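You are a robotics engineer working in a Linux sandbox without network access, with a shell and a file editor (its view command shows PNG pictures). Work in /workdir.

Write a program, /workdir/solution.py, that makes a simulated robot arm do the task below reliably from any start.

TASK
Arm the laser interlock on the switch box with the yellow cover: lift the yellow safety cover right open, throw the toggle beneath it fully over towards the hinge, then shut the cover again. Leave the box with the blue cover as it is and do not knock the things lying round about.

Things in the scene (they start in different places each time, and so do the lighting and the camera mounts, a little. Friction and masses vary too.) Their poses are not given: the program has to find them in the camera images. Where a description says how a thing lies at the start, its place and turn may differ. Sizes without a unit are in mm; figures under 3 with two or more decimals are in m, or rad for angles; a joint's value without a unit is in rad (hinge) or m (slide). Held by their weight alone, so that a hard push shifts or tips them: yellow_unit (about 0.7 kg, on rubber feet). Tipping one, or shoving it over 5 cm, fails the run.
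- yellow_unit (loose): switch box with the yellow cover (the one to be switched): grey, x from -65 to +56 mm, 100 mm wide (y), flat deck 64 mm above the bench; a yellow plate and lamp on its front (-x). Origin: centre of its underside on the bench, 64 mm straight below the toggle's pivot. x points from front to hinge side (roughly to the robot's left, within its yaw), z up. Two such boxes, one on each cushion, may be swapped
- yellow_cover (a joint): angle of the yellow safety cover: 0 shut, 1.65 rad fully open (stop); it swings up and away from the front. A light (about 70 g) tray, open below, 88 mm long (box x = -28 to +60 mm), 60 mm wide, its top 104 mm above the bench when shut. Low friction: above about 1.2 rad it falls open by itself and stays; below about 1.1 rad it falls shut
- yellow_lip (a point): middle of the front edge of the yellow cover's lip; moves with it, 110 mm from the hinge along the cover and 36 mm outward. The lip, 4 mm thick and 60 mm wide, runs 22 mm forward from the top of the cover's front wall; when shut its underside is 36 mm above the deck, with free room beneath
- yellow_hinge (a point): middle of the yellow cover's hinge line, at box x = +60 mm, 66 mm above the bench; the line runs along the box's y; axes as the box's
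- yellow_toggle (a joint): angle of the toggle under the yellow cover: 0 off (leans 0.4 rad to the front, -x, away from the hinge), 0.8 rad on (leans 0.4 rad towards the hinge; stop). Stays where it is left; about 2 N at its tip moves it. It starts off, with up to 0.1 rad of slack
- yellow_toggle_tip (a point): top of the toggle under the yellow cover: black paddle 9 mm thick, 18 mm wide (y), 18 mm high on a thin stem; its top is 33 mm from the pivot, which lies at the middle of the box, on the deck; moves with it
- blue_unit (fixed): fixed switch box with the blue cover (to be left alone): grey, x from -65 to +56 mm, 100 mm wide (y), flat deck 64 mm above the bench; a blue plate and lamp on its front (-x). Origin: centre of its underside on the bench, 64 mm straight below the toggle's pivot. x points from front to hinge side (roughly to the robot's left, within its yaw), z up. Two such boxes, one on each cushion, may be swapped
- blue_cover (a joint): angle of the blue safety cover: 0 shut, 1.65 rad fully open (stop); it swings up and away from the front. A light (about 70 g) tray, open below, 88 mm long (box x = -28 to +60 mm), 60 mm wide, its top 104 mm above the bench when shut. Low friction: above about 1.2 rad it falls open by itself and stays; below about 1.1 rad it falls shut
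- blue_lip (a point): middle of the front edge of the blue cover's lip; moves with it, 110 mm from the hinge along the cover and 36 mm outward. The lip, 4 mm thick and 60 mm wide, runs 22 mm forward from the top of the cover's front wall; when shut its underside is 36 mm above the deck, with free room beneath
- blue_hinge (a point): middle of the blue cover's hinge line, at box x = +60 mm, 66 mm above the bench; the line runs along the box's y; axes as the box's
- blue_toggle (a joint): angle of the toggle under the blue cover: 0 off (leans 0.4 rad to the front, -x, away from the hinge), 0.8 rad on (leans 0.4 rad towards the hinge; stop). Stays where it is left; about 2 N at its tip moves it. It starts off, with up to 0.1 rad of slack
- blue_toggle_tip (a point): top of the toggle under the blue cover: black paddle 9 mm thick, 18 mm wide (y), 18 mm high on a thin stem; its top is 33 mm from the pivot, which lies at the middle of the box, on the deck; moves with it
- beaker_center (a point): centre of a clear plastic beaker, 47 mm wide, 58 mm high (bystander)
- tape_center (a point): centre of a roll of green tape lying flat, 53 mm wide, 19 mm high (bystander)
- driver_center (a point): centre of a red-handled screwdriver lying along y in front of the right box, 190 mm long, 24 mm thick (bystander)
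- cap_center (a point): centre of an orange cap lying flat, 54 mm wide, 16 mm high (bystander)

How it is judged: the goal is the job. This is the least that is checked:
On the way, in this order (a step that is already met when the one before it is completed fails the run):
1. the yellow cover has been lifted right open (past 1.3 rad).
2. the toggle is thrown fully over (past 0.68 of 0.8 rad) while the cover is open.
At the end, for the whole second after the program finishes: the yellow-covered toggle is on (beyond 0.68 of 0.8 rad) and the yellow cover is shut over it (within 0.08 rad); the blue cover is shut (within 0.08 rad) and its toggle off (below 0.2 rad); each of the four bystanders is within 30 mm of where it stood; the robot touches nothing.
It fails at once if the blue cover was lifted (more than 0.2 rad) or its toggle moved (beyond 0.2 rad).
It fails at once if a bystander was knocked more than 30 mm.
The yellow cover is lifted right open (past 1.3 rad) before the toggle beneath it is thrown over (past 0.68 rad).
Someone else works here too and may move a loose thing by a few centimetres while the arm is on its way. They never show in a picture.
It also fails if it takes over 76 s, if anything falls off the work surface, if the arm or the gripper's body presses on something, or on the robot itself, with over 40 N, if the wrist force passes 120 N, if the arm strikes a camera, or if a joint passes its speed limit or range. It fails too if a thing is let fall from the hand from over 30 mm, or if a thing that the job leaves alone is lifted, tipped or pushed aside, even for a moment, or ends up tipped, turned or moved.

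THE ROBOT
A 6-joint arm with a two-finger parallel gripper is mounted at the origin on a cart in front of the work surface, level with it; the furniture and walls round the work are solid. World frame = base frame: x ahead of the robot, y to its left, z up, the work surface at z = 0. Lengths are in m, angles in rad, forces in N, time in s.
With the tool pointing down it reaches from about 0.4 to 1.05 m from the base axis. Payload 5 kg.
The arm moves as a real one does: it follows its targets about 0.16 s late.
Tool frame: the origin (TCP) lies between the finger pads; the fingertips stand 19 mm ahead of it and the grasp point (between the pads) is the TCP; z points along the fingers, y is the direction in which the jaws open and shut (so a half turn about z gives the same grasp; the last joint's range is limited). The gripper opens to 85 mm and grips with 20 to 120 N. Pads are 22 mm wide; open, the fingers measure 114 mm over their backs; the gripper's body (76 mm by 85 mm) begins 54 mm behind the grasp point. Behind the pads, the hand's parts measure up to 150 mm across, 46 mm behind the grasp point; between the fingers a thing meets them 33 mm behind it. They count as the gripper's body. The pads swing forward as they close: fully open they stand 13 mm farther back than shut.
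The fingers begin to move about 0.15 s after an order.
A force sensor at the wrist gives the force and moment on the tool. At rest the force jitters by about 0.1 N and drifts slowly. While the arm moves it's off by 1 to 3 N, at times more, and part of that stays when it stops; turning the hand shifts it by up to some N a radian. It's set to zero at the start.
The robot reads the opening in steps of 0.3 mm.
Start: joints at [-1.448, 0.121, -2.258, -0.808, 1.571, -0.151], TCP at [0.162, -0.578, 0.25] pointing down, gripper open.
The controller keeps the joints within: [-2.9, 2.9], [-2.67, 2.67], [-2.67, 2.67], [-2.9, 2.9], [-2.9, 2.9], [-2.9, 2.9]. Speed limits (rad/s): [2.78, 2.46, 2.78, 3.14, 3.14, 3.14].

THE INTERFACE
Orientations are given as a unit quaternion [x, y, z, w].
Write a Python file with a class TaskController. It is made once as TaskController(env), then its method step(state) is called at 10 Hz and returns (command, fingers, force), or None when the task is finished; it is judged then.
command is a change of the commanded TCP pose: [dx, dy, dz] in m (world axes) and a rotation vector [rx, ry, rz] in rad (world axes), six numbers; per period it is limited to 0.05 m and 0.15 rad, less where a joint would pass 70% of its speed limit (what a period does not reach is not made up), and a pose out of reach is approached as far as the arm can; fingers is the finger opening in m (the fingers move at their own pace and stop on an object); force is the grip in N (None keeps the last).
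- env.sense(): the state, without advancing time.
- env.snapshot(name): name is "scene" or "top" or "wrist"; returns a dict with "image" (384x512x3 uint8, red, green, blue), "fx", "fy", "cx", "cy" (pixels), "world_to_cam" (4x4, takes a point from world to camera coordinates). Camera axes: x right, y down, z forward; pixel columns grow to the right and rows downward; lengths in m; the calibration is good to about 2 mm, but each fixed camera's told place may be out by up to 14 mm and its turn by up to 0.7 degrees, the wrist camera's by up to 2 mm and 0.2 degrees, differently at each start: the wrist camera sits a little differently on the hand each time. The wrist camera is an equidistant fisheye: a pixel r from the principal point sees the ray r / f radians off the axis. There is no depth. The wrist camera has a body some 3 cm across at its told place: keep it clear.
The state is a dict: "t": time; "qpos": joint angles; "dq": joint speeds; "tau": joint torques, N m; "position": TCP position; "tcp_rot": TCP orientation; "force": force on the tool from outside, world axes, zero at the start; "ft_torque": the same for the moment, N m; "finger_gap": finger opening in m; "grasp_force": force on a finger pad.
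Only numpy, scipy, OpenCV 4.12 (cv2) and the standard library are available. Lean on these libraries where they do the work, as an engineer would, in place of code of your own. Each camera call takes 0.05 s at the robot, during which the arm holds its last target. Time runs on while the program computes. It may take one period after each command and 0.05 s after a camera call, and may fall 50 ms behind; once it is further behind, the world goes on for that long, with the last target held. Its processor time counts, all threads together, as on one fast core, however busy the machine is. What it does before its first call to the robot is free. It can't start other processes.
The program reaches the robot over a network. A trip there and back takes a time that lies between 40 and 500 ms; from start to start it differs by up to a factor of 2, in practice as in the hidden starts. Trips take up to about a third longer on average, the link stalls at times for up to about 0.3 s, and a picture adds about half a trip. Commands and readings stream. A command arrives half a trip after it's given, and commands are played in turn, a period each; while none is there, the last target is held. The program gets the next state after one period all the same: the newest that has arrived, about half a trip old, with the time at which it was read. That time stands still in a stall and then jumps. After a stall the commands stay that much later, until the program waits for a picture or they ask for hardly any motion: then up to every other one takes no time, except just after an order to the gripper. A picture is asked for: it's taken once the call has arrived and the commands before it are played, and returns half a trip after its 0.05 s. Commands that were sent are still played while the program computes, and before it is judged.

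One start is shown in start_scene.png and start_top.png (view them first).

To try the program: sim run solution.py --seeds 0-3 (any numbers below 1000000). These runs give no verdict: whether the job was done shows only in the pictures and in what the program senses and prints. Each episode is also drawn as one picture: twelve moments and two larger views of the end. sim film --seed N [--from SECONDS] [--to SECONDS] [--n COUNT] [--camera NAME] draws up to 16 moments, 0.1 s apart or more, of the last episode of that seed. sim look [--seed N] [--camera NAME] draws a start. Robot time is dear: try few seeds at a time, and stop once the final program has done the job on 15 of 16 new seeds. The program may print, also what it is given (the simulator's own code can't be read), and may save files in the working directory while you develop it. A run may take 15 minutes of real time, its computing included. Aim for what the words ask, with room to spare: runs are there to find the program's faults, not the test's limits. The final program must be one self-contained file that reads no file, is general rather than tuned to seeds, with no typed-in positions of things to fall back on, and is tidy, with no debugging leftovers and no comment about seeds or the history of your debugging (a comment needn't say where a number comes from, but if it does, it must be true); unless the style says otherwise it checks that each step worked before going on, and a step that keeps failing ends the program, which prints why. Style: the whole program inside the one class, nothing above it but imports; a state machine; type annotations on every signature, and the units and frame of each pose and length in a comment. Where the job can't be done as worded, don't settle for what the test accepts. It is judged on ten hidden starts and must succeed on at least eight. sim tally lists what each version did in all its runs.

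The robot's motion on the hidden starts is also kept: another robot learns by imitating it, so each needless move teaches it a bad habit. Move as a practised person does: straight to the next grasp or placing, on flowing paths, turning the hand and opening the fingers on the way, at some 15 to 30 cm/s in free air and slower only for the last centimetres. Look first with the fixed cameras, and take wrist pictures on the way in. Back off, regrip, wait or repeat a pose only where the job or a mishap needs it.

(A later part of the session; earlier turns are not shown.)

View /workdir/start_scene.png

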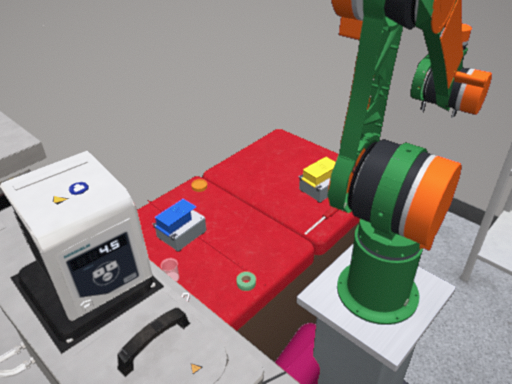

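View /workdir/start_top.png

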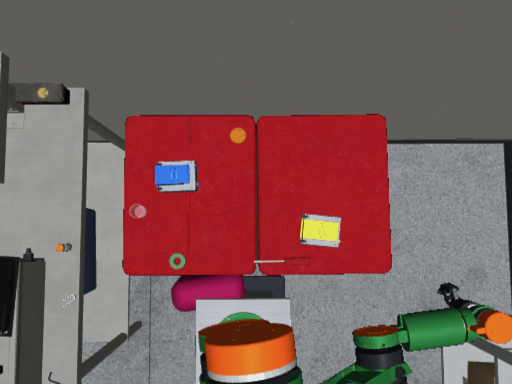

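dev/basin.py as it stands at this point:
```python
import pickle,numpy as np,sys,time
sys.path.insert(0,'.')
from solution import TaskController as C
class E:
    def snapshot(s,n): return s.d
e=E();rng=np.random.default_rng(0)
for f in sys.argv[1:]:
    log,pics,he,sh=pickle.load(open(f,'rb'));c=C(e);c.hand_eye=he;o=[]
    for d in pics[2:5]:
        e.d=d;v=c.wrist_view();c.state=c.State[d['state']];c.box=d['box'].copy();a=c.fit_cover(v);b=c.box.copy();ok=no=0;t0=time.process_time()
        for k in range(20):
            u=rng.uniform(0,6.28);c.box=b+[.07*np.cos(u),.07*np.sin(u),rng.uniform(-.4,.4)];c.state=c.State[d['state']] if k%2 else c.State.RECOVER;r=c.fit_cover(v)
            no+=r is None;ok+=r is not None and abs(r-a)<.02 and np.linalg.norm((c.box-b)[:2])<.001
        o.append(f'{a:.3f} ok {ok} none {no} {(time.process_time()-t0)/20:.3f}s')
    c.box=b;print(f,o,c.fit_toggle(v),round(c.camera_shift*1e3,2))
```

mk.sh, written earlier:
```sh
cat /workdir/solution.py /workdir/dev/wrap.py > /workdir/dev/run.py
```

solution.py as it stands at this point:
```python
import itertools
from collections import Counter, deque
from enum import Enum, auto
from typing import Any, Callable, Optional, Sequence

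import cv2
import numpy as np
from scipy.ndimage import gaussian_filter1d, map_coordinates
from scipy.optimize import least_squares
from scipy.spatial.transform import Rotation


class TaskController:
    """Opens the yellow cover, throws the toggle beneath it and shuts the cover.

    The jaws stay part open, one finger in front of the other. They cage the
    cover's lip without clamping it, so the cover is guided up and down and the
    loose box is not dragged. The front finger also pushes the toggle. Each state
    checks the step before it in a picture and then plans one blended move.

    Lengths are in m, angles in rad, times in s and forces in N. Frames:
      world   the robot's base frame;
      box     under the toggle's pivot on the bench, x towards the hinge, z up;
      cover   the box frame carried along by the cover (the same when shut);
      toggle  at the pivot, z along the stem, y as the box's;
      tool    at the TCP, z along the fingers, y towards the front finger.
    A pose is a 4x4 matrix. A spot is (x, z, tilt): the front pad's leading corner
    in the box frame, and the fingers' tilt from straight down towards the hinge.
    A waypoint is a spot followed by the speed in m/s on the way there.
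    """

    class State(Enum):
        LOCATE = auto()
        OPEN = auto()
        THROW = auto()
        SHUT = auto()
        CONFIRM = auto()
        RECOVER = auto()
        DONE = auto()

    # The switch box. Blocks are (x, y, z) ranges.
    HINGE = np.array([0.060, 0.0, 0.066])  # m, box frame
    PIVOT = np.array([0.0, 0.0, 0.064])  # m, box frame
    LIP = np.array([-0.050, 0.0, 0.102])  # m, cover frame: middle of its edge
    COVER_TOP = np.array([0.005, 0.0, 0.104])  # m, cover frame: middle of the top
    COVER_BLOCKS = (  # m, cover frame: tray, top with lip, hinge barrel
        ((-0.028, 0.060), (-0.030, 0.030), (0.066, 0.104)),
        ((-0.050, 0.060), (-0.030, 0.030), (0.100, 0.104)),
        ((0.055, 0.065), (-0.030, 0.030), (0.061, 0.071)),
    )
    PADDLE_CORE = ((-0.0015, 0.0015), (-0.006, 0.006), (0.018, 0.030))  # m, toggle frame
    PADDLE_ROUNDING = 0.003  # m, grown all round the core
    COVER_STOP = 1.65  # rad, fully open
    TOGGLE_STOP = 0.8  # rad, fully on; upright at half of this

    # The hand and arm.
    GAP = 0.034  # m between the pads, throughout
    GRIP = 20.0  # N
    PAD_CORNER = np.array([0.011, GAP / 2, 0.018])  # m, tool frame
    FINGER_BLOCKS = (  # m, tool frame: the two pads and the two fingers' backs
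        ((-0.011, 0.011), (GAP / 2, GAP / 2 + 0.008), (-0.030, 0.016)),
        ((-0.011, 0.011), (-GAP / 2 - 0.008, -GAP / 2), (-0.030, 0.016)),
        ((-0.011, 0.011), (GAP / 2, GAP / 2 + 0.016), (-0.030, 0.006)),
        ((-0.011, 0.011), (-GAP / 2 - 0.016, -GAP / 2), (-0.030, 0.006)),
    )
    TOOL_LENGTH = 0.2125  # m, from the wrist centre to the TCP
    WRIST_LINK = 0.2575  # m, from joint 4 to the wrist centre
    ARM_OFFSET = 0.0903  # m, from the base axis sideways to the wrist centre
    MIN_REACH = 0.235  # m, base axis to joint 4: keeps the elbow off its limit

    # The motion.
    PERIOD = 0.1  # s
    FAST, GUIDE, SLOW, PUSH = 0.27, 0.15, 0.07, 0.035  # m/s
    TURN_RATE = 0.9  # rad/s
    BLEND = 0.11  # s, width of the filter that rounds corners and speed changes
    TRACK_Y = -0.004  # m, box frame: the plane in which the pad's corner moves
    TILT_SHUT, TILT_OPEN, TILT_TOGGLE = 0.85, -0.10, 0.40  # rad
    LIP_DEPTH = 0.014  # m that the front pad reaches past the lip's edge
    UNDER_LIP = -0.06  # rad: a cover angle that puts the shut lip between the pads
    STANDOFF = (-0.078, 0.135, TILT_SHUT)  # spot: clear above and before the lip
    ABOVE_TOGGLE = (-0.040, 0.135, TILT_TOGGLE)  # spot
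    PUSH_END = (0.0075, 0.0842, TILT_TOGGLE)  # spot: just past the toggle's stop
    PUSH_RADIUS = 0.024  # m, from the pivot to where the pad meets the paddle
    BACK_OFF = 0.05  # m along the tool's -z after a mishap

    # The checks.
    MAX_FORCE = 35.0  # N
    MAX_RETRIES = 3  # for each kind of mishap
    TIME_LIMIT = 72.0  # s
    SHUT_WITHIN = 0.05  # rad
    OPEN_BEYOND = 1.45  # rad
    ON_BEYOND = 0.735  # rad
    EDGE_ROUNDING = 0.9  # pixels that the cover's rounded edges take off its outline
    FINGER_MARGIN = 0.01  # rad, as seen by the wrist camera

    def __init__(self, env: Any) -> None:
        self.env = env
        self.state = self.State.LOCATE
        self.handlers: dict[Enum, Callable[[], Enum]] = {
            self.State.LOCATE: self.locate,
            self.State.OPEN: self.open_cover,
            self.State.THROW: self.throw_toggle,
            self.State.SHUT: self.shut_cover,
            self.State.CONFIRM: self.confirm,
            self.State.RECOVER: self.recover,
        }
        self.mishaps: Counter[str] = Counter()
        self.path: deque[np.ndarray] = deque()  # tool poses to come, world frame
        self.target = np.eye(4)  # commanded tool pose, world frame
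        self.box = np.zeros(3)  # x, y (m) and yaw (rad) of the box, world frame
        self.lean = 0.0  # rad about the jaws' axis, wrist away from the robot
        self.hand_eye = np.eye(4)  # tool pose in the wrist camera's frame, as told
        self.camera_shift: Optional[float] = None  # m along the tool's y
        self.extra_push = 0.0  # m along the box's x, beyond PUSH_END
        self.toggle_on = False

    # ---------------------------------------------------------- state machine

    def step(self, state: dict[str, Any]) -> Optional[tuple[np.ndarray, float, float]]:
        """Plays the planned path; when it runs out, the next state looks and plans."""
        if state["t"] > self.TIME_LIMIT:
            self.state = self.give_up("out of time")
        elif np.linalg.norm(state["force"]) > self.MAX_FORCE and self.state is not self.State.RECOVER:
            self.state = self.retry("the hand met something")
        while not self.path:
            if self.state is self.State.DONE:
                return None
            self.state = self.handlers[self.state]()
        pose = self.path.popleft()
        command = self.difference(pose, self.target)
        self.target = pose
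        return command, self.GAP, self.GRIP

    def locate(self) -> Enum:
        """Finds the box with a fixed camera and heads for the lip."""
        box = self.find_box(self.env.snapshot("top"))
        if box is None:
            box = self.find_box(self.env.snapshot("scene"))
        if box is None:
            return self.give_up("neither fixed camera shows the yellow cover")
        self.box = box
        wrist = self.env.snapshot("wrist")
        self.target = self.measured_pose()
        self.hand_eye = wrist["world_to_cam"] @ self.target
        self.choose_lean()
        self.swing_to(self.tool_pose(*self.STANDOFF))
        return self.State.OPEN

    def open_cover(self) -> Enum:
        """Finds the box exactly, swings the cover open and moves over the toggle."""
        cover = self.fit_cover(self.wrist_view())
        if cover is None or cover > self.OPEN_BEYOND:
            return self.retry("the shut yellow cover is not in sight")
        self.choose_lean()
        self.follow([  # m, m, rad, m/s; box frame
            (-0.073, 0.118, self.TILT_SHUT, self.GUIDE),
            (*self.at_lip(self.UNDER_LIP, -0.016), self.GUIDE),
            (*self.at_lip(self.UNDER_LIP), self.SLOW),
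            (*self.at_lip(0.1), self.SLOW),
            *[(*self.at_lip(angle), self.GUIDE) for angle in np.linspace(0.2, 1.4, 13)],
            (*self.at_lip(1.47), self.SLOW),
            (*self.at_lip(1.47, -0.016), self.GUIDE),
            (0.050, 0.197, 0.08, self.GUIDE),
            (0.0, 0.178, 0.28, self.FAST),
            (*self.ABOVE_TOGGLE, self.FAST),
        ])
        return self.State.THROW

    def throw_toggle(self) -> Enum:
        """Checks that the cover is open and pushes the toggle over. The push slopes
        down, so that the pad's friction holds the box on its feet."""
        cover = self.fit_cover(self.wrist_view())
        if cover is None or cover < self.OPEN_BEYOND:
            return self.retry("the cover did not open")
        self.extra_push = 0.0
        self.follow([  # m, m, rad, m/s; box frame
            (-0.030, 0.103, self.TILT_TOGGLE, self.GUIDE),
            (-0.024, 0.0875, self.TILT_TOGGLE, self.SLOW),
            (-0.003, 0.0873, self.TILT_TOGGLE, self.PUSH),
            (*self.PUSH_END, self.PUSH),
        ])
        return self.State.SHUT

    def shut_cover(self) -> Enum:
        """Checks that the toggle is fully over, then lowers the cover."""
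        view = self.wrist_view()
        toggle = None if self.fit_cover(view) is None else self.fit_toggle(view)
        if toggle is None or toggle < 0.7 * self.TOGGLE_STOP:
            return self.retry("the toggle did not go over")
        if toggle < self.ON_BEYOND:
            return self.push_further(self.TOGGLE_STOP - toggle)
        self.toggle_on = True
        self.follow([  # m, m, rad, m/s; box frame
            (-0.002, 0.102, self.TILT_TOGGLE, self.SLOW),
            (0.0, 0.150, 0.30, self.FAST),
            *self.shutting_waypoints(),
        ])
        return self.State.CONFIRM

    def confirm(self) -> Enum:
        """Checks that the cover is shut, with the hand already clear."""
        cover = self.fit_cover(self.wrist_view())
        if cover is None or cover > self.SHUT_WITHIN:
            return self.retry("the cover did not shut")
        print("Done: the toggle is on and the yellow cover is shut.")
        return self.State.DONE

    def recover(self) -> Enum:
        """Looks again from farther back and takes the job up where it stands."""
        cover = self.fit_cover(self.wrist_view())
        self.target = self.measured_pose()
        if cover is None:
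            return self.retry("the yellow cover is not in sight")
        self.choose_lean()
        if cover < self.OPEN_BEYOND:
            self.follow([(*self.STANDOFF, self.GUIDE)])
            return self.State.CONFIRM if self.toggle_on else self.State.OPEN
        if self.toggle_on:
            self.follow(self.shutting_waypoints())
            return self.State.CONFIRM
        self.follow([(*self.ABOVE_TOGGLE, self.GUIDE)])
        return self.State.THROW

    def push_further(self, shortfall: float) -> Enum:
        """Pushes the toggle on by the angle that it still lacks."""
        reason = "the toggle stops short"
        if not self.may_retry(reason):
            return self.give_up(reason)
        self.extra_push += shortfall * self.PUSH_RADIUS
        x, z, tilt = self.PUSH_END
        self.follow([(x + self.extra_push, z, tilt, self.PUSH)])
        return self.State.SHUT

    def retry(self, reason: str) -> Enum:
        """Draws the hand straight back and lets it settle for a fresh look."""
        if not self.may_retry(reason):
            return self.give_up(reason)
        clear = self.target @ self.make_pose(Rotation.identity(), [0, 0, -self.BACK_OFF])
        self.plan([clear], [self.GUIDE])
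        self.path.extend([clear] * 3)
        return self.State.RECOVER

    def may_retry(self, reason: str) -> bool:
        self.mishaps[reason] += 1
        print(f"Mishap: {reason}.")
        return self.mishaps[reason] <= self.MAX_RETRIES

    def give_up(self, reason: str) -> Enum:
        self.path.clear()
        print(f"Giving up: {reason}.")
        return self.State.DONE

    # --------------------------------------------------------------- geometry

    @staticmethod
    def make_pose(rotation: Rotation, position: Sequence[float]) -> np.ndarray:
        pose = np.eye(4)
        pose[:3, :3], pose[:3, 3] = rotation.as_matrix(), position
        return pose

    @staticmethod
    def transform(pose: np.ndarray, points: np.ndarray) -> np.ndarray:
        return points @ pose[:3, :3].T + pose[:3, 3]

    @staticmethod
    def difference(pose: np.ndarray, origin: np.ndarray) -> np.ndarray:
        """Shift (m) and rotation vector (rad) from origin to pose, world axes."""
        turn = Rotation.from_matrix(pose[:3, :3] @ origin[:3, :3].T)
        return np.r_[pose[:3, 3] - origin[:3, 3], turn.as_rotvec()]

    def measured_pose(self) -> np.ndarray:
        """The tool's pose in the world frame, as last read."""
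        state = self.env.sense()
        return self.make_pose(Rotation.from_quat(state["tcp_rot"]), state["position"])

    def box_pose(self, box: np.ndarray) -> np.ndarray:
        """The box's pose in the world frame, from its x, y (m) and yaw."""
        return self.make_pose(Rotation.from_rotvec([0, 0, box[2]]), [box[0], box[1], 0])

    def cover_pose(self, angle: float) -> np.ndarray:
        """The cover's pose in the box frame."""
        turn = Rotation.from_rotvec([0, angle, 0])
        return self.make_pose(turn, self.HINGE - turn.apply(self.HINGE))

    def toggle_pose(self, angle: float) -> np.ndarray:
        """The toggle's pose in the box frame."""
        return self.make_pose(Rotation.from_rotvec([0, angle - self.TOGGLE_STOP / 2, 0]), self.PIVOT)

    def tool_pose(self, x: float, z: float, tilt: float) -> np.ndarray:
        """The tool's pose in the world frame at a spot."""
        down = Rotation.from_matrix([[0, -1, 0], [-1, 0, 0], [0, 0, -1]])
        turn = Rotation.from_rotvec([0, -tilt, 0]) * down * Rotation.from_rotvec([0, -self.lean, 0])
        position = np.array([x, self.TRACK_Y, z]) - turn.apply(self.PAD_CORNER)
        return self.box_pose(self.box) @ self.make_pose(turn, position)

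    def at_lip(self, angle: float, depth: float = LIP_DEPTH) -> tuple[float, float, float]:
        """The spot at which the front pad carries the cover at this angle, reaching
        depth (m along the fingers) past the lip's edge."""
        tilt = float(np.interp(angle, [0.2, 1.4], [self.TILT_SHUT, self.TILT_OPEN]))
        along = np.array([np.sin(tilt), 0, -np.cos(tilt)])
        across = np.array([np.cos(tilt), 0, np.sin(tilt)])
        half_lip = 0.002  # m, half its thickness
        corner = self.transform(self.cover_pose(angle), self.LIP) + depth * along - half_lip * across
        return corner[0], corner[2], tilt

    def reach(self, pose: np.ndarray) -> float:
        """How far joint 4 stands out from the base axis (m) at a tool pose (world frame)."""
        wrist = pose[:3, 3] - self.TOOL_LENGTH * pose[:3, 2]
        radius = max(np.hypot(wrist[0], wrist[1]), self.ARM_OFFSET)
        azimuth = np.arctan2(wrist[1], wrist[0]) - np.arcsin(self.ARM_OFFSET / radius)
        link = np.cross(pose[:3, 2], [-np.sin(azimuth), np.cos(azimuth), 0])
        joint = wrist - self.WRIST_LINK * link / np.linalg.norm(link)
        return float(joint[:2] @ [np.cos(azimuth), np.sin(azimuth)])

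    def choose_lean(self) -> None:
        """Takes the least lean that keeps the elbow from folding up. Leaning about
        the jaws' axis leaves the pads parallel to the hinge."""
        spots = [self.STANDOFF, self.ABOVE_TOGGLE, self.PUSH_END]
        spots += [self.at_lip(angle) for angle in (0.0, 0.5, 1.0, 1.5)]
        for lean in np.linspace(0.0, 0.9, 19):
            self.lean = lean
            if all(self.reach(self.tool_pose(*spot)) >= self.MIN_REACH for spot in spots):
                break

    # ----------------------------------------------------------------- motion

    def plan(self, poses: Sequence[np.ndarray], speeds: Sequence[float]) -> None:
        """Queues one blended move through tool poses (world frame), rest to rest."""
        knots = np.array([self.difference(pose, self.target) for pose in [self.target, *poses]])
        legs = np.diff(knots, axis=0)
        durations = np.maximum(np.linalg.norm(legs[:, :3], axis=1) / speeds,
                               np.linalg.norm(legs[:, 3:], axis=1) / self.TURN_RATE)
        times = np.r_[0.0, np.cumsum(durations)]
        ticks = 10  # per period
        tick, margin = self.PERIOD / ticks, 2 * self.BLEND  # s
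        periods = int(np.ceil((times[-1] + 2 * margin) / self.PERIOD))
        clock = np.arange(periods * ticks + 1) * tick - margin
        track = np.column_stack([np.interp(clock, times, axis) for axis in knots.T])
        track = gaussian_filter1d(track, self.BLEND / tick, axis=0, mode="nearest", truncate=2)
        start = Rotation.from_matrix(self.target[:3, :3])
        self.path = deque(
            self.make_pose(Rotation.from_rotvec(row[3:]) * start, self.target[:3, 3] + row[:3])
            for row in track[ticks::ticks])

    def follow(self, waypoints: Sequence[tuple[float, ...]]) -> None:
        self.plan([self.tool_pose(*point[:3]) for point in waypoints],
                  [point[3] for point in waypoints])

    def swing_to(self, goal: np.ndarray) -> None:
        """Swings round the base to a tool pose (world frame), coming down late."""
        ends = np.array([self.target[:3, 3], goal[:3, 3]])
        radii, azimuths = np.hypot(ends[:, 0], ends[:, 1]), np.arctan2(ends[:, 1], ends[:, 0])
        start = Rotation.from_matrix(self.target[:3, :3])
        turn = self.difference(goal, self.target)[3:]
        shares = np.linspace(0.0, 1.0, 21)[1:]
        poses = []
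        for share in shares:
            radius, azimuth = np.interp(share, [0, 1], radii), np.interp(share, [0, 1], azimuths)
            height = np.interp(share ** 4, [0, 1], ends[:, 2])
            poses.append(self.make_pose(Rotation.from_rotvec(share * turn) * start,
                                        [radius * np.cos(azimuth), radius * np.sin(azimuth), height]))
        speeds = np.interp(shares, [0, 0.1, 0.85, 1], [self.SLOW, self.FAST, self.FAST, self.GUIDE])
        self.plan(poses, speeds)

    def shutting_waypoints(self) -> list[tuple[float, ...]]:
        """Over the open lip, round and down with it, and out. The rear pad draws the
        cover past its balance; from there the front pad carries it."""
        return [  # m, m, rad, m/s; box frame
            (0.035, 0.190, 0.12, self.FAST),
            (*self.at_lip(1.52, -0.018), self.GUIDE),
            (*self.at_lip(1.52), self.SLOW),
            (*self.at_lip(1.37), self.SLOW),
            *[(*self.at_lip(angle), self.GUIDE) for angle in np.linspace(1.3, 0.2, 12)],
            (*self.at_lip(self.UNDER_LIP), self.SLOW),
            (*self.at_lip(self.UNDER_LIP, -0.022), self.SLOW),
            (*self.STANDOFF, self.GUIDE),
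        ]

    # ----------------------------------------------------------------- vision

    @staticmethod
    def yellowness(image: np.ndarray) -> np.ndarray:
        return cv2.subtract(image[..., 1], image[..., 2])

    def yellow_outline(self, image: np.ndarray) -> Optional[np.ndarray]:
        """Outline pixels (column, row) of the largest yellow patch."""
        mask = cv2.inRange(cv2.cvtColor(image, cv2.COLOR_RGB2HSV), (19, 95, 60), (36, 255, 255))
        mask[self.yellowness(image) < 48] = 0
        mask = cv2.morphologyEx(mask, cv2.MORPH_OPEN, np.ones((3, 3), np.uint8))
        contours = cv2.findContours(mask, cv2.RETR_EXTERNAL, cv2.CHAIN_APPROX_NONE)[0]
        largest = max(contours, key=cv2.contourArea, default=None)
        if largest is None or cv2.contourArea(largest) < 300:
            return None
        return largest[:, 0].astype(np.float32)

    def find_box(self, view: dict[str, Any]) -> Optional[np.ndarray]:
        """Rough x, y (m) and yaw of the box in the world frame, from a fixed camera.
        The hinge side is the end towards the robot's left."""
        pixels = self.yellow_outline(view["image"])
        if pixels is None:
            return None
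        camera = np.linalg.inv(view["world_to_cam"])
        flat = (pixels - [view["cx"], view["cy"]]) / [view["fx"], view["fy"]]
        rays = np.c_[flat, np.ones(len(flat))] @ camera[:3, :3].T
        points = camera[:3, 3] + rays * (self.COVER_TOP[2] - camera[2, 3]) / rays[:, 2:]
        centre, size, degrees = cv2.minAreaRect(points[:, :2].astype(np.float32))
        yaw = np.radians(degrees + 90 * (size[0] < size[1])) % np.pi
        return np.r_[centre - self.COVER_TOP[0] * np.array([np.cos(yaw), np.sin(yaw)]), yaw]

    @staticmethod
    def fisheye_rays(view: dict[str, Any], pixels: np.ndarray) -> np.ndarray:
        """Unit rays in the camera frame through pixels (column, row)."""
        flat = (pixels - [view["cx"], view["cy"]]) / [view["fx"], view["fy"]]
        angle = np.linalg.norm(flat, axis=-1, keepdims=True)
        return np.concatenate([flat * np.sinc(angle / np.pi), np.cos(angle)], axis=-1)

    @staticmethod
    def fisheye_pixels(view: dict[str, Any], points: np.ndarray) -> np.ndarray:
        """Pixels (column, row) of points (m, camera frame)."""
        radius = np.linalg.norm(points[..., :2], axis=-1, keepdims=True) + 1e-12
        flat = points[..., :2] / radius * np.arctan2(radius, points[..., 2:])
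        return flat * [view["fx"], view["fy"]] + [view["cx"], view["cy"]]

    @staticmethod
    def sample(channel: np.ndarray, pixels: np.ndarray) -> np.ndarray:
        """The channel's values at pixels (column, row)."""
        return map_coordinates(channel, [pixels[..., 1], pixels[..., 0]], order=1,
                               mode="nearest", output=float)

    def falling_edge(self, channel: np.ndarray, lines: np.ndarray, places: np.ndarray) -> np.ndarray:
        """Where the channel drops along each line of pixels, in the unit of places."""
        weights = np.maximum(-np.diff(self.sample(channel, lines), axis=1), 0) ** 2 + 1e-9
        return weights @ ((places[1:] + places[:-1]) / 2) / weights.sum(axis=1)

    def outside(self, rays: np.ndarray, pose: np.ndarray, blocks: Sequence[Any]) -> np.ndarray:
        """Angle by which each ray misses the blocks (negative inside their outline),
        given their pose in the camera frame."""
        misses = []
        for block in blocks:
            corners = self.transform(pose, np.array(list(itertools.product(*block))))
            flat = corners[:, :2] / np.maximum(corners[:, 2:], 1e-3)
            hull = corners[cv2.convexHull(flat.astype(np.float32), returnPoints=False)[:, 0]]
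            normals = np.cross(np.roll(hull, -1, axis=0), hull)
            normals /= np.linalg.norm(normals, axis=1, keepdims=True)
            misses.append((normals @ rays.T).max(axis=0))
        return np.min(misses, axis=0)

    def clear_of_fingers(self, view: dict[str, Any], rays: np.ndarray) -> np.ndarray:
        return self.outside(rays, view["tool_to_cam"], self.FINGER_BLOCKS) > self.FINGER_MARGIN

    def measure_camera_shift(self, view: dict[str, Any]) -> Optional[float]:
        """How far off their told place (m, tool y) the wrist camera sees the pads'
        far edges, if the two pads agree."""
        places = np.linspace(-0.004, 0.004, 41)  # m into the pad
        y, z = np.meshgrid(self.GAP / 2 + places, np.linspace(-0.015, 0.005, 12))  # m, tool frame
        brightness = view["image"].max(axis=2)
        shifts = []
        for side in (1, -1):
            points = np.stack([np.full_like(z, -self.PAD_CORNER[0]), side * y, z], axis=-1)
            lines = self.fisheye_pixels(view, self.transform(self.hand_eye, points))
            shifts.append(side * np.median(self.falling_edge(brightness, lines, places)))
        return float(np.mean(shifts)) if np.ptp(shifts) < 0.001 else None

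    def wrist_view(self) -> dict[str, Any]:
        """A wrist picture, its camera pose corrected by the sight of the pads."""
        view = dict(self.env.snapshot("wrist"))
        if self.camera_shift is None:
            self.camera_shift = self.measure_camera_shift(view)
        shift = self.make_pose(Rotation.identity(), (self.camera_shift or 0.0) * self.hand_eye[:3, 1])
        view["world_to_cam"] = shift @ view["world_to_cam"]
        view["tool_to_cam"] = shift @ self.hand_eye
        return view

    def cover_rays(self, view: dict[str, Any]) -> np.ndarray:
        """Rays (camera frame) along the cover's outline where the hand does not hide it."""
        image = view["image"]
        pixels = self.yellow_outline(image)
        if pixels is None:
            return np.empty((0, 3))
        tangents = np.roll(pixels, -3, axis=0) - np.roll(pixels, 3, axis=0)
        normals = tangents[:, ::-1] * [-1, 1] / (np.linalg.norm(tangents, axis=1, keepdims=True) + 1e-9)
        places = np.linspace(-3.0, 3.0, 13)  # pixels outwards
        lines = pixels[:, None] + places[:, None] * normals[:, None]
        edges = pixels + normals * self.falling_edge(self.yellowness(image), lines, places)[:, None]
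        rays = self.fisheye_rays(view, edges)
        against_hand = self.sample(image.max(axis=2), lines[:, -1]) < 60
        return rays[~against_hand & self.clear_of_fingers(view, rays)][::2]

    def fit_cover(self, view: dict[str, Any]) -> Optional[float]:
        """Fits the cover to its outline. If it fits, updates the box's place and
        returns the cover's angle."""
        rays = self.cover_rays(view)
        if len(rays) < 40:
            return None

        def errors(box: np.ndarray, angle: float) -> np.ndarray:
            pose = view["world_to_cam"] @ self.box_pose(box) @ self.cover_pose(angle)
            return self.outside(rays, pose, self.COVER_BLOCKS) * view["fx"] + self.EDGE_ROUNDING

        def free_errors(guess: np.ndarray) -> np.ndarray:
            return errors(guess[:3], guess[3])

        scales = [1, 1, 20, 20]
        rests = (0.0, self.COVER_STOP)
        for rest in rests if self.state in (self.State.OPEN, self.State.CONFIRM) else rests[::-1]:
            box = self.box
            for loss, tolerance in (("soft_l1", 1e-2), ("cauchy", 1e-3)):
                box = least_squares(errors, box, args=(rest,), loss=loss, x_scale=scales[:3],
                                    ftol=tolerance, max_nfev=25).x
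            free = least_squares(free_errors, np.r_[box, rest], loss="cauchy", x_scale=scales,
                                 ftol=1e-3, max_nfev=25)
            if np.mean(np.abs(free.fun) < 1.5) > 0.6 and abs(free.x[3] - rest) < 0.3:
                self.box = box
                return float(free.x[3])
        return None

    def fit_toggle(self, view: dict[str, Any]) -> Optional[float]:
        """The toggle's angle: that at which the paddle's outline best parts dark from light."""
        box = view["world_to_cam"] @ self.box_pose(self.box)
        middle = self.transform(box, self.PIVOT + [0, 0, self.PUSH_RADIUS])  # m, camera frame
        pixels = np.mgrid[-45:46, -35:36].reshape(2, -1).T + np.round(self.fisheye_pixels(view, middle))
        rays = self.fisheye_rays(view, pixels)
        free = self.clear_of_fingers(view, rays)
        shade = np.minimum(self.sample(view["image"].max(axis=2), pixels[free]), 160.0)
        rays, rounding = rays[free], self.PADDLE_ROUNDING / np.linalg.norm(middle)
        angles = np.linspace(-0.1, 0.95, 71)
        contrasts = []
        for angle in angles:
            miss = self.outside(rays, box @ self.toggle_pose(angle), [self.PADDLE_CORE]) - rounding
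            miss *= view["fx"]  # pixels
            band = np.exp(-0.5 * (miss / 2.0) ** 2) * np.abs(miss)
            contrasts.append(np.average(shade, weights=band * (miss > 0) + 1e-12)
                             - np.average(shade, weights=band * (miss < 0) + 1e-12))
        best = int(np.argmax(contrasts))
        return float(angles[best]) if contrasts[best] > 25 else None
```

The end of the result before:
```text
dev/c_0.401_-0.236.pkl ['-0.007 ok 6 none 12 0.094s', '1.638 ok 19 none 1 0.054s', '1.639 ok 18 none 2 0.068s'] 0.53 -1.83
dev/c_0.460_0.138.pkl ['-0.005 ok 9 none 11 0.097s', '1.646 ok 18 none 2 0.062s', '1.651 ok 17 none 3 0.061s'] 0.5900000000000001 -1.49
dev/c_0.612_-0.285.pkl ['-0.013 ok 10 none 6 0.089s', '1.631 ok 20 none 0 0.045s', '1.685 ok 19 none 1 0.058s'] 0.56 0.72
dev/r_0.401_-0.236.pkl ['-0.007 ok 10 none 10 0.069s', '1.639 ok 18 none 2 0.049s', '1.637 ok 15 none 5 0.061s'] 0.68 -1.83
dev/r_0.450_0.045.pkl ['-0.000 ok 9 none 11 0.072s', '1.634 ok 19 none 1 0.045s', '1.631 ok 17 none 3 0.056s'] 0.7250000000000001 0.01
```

```bash
cd /workdir; python3 - <<'E'
s=open('solution.py').read()
s=s.replace("""            box = self.box
            for loss""","""            box = self.box_along(view, rays.mean(axis=0), rest)
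            for loss""")
s=s.replace('''    def fit_cover(''','''    def box_along(self, view: dict[str, Any], ray: np.ndarray, angle: float) -> np.ndarray:
        """The box's x, y (m) and last known yaw in the world frame, if the middle of
        its cover, at this angle, lies on the ray (camera frame)."""
        camera = np.linalg.inv(view["world_to_cam"])
        cover = self.box_pose(self.box) @ self.cover_pose(angle)
        middle = self.transform(cover, np.mean(self.COVER_BLOCKS[0], axis=1))
        ray = camera[:3, :3] @ ray
        seen = camera[:3, 3] + ray * (middle[2] - camera[2, 3]) / ray[2]
        return self.box + np.r_[(seen - middle)[:2], 0.0]

    def fit_cover(''')
open('solution.py','w').write(s)
E
python3 dev/basin.py dev/[rc]_*.pkl
```

```text
dev/c_0.401_-0.236.pkl ['-0.007 ok 20 none 0 0.063s', '1.638 ok 20 none 0 0.047s', '1.639 ok 20 none 0 0.052s'] 0.53 -1.83
dev/c_0.460_0.138.pkl ['-0.005 ok 20 none 0 0.042s', '1.646 ok 20 none 0 0.039s', '1.651 ok 20 none 0 0.041s'] 0.5900000000000001 -1.49
dev/c_0.612_-0.285.pkl ['-0.013 ok 20 none 0 0.070s', '1.631 ok 20 none 0 0.043s', '1.685 ok 20 none 0 0.055s'] 0.56 0.72
dev/r_0.401_-0.236.pkl ['-0.007 ok 20 none 0 0.059s', '1.639 ok 20 none 0 0.045s', '1.637 ok 20 none 0 0.046s'] 0.68 -1.83
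dev/r_0.450_0.045.pkl ['-0.000 ok 20 none 0 0.050s', '1.634 ok 20 none 0 0.039s', '1.631 ok 20 none 0 0.046s'] 0.7250000000000001 0.01
```

```bash
cd /workdir; cat > dev/sweep.py <<'E'
import sys;sys.path.insert(0,'.')
import numpy as np,itertools
from solution import TaskController as C
from scipy.spatial.transform import Rotation as R
np.set_printoptions(precision=2,suppress=True,linewidth=200)
def ik(T):
    p,z=T[:3,3],T[:3,2];W=p-.2125*z;r=np.hypot(*W[:2]);q1=np.arctan2(W[1],W[0])-np.arcsin(.0903/r)
    y1=np.array([-np.sin(q1),np.cos(q1),0]);x1=np.array([np.cos(q1),np.sin(q1),0])
    a=np.cross(z,y1);a/=np.linalg.norm(a);J=W-.2575*a;rr=J@x1;h=J[2]-.3491;D=np.hypot(rr,h)
    e=np.arccos(np.clip((D*D-.4156**2-.4133**2)/(2*.4156*.4133),-1,1));q2=np.arctan2(rr,h)-np.arctan2(.4133*np.sin(e),.4156+.4133*np.cos(e))
    q4=np.arctan2(a@x1,a[2])-q2-e
    return np.array([q1,q2,-e,q4,np.arccos(-z@y1),np.arctan2(a@T[:3,1],a@T[:3,0])]),rr
T0=C.make_pose(R.from_quat([.797,-.604,0,0]),[.162,-.578,.25]);print(ik(T0));out=[]
for (x,y),yaw in itertools.product([(.41,.02),(.41,.12),(.40,.24),(.68,.02),(.68,.24),(.40,-.15),(.33,-.3),(.42,-.43),(.66,-.4),(.66,-.15)],(-.9,-.5,0,.6)):
    c=C(None);c.wrist_view=lambda:None;c.fit_toggle=lambda v:.8;c.box=np.array([x,y,yaw+1.571]);c.target=T0;c.choose_lean();c.swing_to(c.tool_pose(*c.STANDOFF));P=list(c.path)
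    for h,a in((c.open_cover,0),(c.throw_toggle,1.65),(c.shut_cover,1.65)):
        c.fit_cover=lambda v:a;c.target=P[-1];h();P+=list(c.path)
    Q=np.array([ik(T)[0] for T in P]);sp=(abs(np.diff(Q,axis=0))*10/[2.78,2.46,2.78,3.14,3.14,3.14]).max()
    print(x,y,yaw,'lean %.2f'%c.lean,abs(Q).max(0),'q5min %.2f reach %.3f speed %.2f n %d'%(Q[:,4].min(),min(ik(T)[1] for T in P),sp,len(P)))
E
python3 dev/sweep.py; sh dev/mk.sh; sim run dev/run.py --seeds 100-103
```

```text
(array([-1.45,  0.12, -2.26, -0.81,  1.57,  0.15]), np.float64(0.33594242349195086))
0.41 0.02 -0.9 lean 0.75 [1.45 0.18 2.51 0.81 2.32 0.61] q5min 1.57 reach 0.246 speed 0.37 n 130
0.41 0.02 -0.5 lean 0.50 [1.45 0.16 2.54 0.81 2.21 0.7 ] q5min 1.57 reach 0.236 speed 0.35 n 129
0.41 0.02 0 lean 0.35 [1.45 0.22 2.52 0.81 2.03 0.93] q5min 1.51 reach 0.235 speed 0.33 n 129
0.41 0.02 0.6 lean 0.55 [1.45 0.4  2.46 0.81 1.6  1.14] q5min 1.29 reach 0.237 speed 0.31 n 132
0.41 0.12 -0.9 lean 0.90 [1.45 0.24 2.51 0.81 2.43 0.66] q5min 1.57 reach 0.243 speed 0.37 n 135
0.41 0.12 -0.5 lean 0.60 [1.45 0.15 2.51 0.81 2.3  0.59] q5min 1.57 reach 0.243 speed 0.36 n 134
0.41 0.12 0 lean 0.35 [1.45 0.17 2.54 0.81 2.16 0.79] q5min 1.57 reach 0.239 speed 0.33 n 134
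0.41 0.12 0.6 lean 0.40 [1.45 0.33 2.47 0.81 1.83 1.07] q5min 1.40 reach 0.242 speed 0.30 n 135
0.4 0.24 -0.9 lean 0.90 [1.45 0.3  2.72 0.81 2.61 0.85] q5min 1.57 reach 0.165 speed 0.37 n 141
0.4 0.24 -0.5 lean 0.75 [1.45 0.27 2.5  0.81 2.43 0.69] q5min 1.57 reach 0.252 speed 0.35 n 140
0.4 0.24 0 lean 0.35 [1.45 0.23 2.54 0.88 2.31 0.57] q5min 1.57 reach 0.240 speed 0.32 n 140
0.4 0.24 0.6 lean 0.20 [1.45 0.25 2.49 0.81 2.1  0.93] q5min 1.48 reach 0.245 speed 0.30 n 141
0.68 0.02 -0.9 lean 0.00 [1.45 1.12 2.45 2.29 2.3  0.92] q5min 1.51 reach 0.266 speed 0.54 n 135
0.68 0.02 -0.5 lean 0.00 [1.45 0.79 2.32 1.57 2.42 0.56] q5min 1.49 reach 0.325 speed 0.35 n 134
0.68 0.02 0 lean 0.00 [1.45 0.58 2.26 1.03 2.34 0.62] q5min 1.47 reach 0.336 speed 0.28 n 135
0.68 0.02 0.6 lean 0.00 [1.45 0.72 2.26 1.09 2.06 1.11] q5min 1.49 reach 0.336 speed 0.39 n 137
0.68 0.24 -0.9 lean 0.00 [1.45 1.23 2.41 2.5  2.11 1.19] q5min 1.53 reach 0.290 speed 0.62 n 144
0.68 0.24 -0.5 lean 0.00 [1.45 1.06 2.34 2.08 2.34 0.84] q5min 1.50 reach 0.316 speed 0.49 n 144
0.68 0.24 0 lean 0.00 [1.45 0.7  2.26 1.21 2.42 0.38] q5min 1.48 reach 0.336 speed 0.29 n 144
0.68 0.24 0.6 lean 0.00 [1.45 0.69 2.26 0.96 2.23 0.87] q5min 1.47 reach 0.336 speed 0.32 n 146
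0.4 -0.15 -0.9 lean 0.45 [1.45 0.14 2.54 0.81 2.24 0.67] q5min 1.57 reach 0.235 speed 0.34 n 122
0.4 -0.15 -0.5 lean 0.30 [1.45 0.19 2.55 0.81 2.12 0.86] q5min 1.53 reach 0.234 speed 0.33 n 122
0.4 -0.15 0 lean 0.40 [1.45 0.34 2.49 0.81 1.8  1.09] q5min 1.39 reach 0.236 speed 0.29 n 124
0.4 -0.15 0.6 lean 0.80 [1.45 0.53 2.44 0.81 1.57 1.22] q5min 1.02 reach 0.249 speed 0.33 n 131
0.33 -0.3 -0.9 lean 0.25 [1.45 0.17 2.55 0.81 2.17 0.82] q5min 1.53 reach 0.236 speed 0.32 n 117
0.33 -0.3 -0.5 lean 0.30 [1.45 0.3  2.49 0.81 1.94 1.04] q5min 1.43 reach 0.240 speed 0.30 n 119
0.33 -0.3 0 lean 0.55 [1.45 0.49 2.48 0.8  1.61 1.2 ] q5min 1.21 reach 0.236 speed 0.32 n 124
0.33 -0.3 0.6 lean 0.90 [1.45 0.53 2.64 0.8  1.57 1.33] q5min 0.77 reach 0.184 speed 0.38 n 131
0.42 -0.43 -0.9 lean 0.00 [1.45 0.5  2.33 1.19 2.34 0.62] q5min 1.47 reach 0.327 speed 0.29 n 115
0.42 -0.43 -0.5 lean 0.00 [1.45 0.49 2.38 1.09 2.17 0.96] q5min 1.47 reach 0.305 speed 0.34 n 117
0.42 -0.43 0 lean 0.00 [1.45 0.64 2.53 1.23 1.91 1.27] q5min 1.50 reach 0.246 speed 0.46 n 121
0.42 -0.43 0.6 lean 0.40 [1.45 0.78 2.56 1.17 1.57 1.49] q5min 1.16 reach 0.236 speed 0.53 n 129
0.66 -0.4 -0.9 lean 0.00 [1.45 0.78 2.26 1.14 2.42 0.4 ] q5min 1.48 reach 0.336 speed 0.29 n 123
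0.66 -0.4 -0.5 lean 0.00 [1.45 0.73 2.26 0.85 2.33 0.64] q5min 1.47 reach 0.336 speed 0.28 n 123
0.66 -0.4 0 lean 0.00 [1.45 0.91 2.26 0.98 2.09 1.07] q5min 1.48 reach 0.337 speed 0.41 n 125
0.66 -0.4 0.6 lean 0.00 [1.45 1.38 2.26 1.11 1.76 1.42] q5min 1.54 reach 0.337 speed 0.61 n 128
0.66 -0.15 -0.9 lean 0.00 [1.45 0.92 2.39 1.89 2.4  0.7 ] q5min 1.49 reach 0.292 speed 0.43 n 128
0.66 -0.15 -0.5 lean 0.00 [1.45 0.63 2.26 1.23 2.41 0.33] q5min 1.48 reach 0.336 speed 0.29 n 128
0.66 -0.15 0 lean 0.00 [1.45 0.6  2.26 1.   2.23 0.86] q5min 1.47 reach 0.336 speed 0.31 n 129
0.66 -0.15 0.6 lean 0.00 [1.45 0.8  2.34 1.16 1.92 1.26] q5min 1.50 reach 0.320 speed 0.45 n 131
seed 100: ran (17.38 s)
  peaks (forces smoothed over 0.04 s; joint_speed as a share of its limit): {'wrist_N': 33.64, 'joint_speed': 0.32}
  printed:
      t=0.00 -> OPEN cpu 0.029 lean 0.65
      t=4.38 -> THROW cpu 0.080 lean 0.70 cover 0.006 moved [20.1 14.5] -0.004
      t=8.51 -> SHUT cpu 0.048 lean 0.70 cover 1.633 moved [ 1.5 -0.9] 0.023
      t=10.81 -> CONFIRM cpu 0.073 lean 0.70 cover 1.65 moved [1.  1.1] -0.037 TOGGLE 0.755
    Done: the toggle is on and the yellow cover is shut.
      t=15.57 -> DONE cpu 0.028 lean 0.70 cover 0.009 moved [ 1.1 -0.7] 0.021
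    /workdir/dev/r_0.503_0.152.pkl shift -0.7 q3 -2.54 qmax [1.45 0.39 2.54 0.81 2.53 0.8 ] F 33.3
seed 101: ran (15.61 s)
  peaks (forces smoothed over 0.04 s; joint_speed as a share of its limit): {'wrist_N': 17.27, 'joint_speed': 0.32}
  printed:
      t=0.00 -> OPEN cpu 0.023 lean 0.00
      t=3.00 -> THROW cpu 0.055 lean 0.00 cover -0.011 moved [-1.9  1.4] 0.002
      t=6.81 -> SHUT cpu 0.044 lean 0.00 cover 1.628 moved [1.5 0.5] -0.008
      t=9.12 -> CONFIRM cpu 0.076 lean 0.00 cover 1.654 moved [ 0.3 -0.6] 0.006 TOGGLE 0.74
    Done: the toggle is on and the yellow cover is shut.
      t=13.90 -> DONE cpu 0.050 lean 0.00 cover -0.011 moved [-0.5  1.6] -0.015
    /workdir/dev/r_0.554_-0.254.pkl shift -0.4 q3 -2.34 qmax [1.45 0.49 2.34 1.07 2.2  0.92] F 17.3
seed 102: ran (18.05 s, 0.06 s of it while the program computed)
  peaks (forces smoothed over 0.04 s; joint_speed as a share of its limit): {'wrist_N': 31.55, 'joint_speed': 0.45}
  printed:
      t=0.00 -> OPEN cpu 0.023 lean 0.00
      t=5.03 -> THROW cpu 0.050 lean 0.00 cover 0.004 moved [-15.2  10.6] -0.012
      t=9.03 -> SHUT cpu 0.029 lean 0.00 cover 1.654 moved [ 0.3 -0.4] -0.001
      t=11.43 -> CONFIRM cpu 0.115 lean 0.00 cover 1.676 moved [3.3 0.8] -0.008 TOGGLE 0.755
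    Done: the toggle is on and the yellow cover is shut.
      t=16.23 -> DONE cpu 0.041 lean 0.00 cover 0.003 moved [-0.1 -1.1] 0.009
    /workdir/dev/r_0.618_0.262.pkl shift -0.9 q3 -2.42 qmax [1.45 0.99 2.42 2.09 2.39 0.78] F 11.8
seed 103: ran (13.29 s)
  peaks (forces smoothed over 0.04 s; joint_speed as a share of its limit): {'wrist_N': 8.11, 'joint_speed': 0.39}
  printed:
      t=0.00 -> OPEN cpu 0.017 lean 0.00
      t=2.78 -> THROW cpu 0.065 lean 0.00 cover -0.006 moved [-33.1   5.3] -0.019
      t=6.85 -> SHUT cpu 0.033 lean 0.00 cover 1.624 moved [1.2 0.8] -0.009
    Mishap: the toggle stops short.
      t=9.07 -> SHUT cpu 0.090 lean 0.00 cover 1.675 moved [ 1.6 -0.8] 0.008 TOGGLE 0.725
    Mishap: the toggle stops short.
      t=9.93 -> SHUT cpu 0.094 lean 0.00 cover 1.675 moved [ 3.2 -0.9] -0.005 TOGGLE 0.725
    Mishap: the toggle stops short.
      t=10.78 -> SHUT cpu 0.083 lean 0.00 cover 1.676 moved [ 4.6 -0.7] -0.007 TOGGLE 0.725
    Mishap: the toggle stops short.
    Giving up: the toggle stops short.
      t=11.72 -> DONE cpu 0.083 lean 0.00 cover 1.677 moved [ 6.8 -1.2] -0.006 TOGGLE 0.725
    /workdir/dev/r_0.508_-0.306.pkl shift 0.2 q3 -2.46 qmax [1.45 0.6  2.46 1.15 2.   1.17] F 8.2
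seed 100 drawn, picture: /workdir/pics/film_16_100.png
seed 101 drawn, picture: /workdir/pics/film_16_101.png
seed 102 drawn, picture: /workdir/pics/film_16_102.png
seed 103 drawn, picture: /workdir/pics/film_16_103.png
4 run
```

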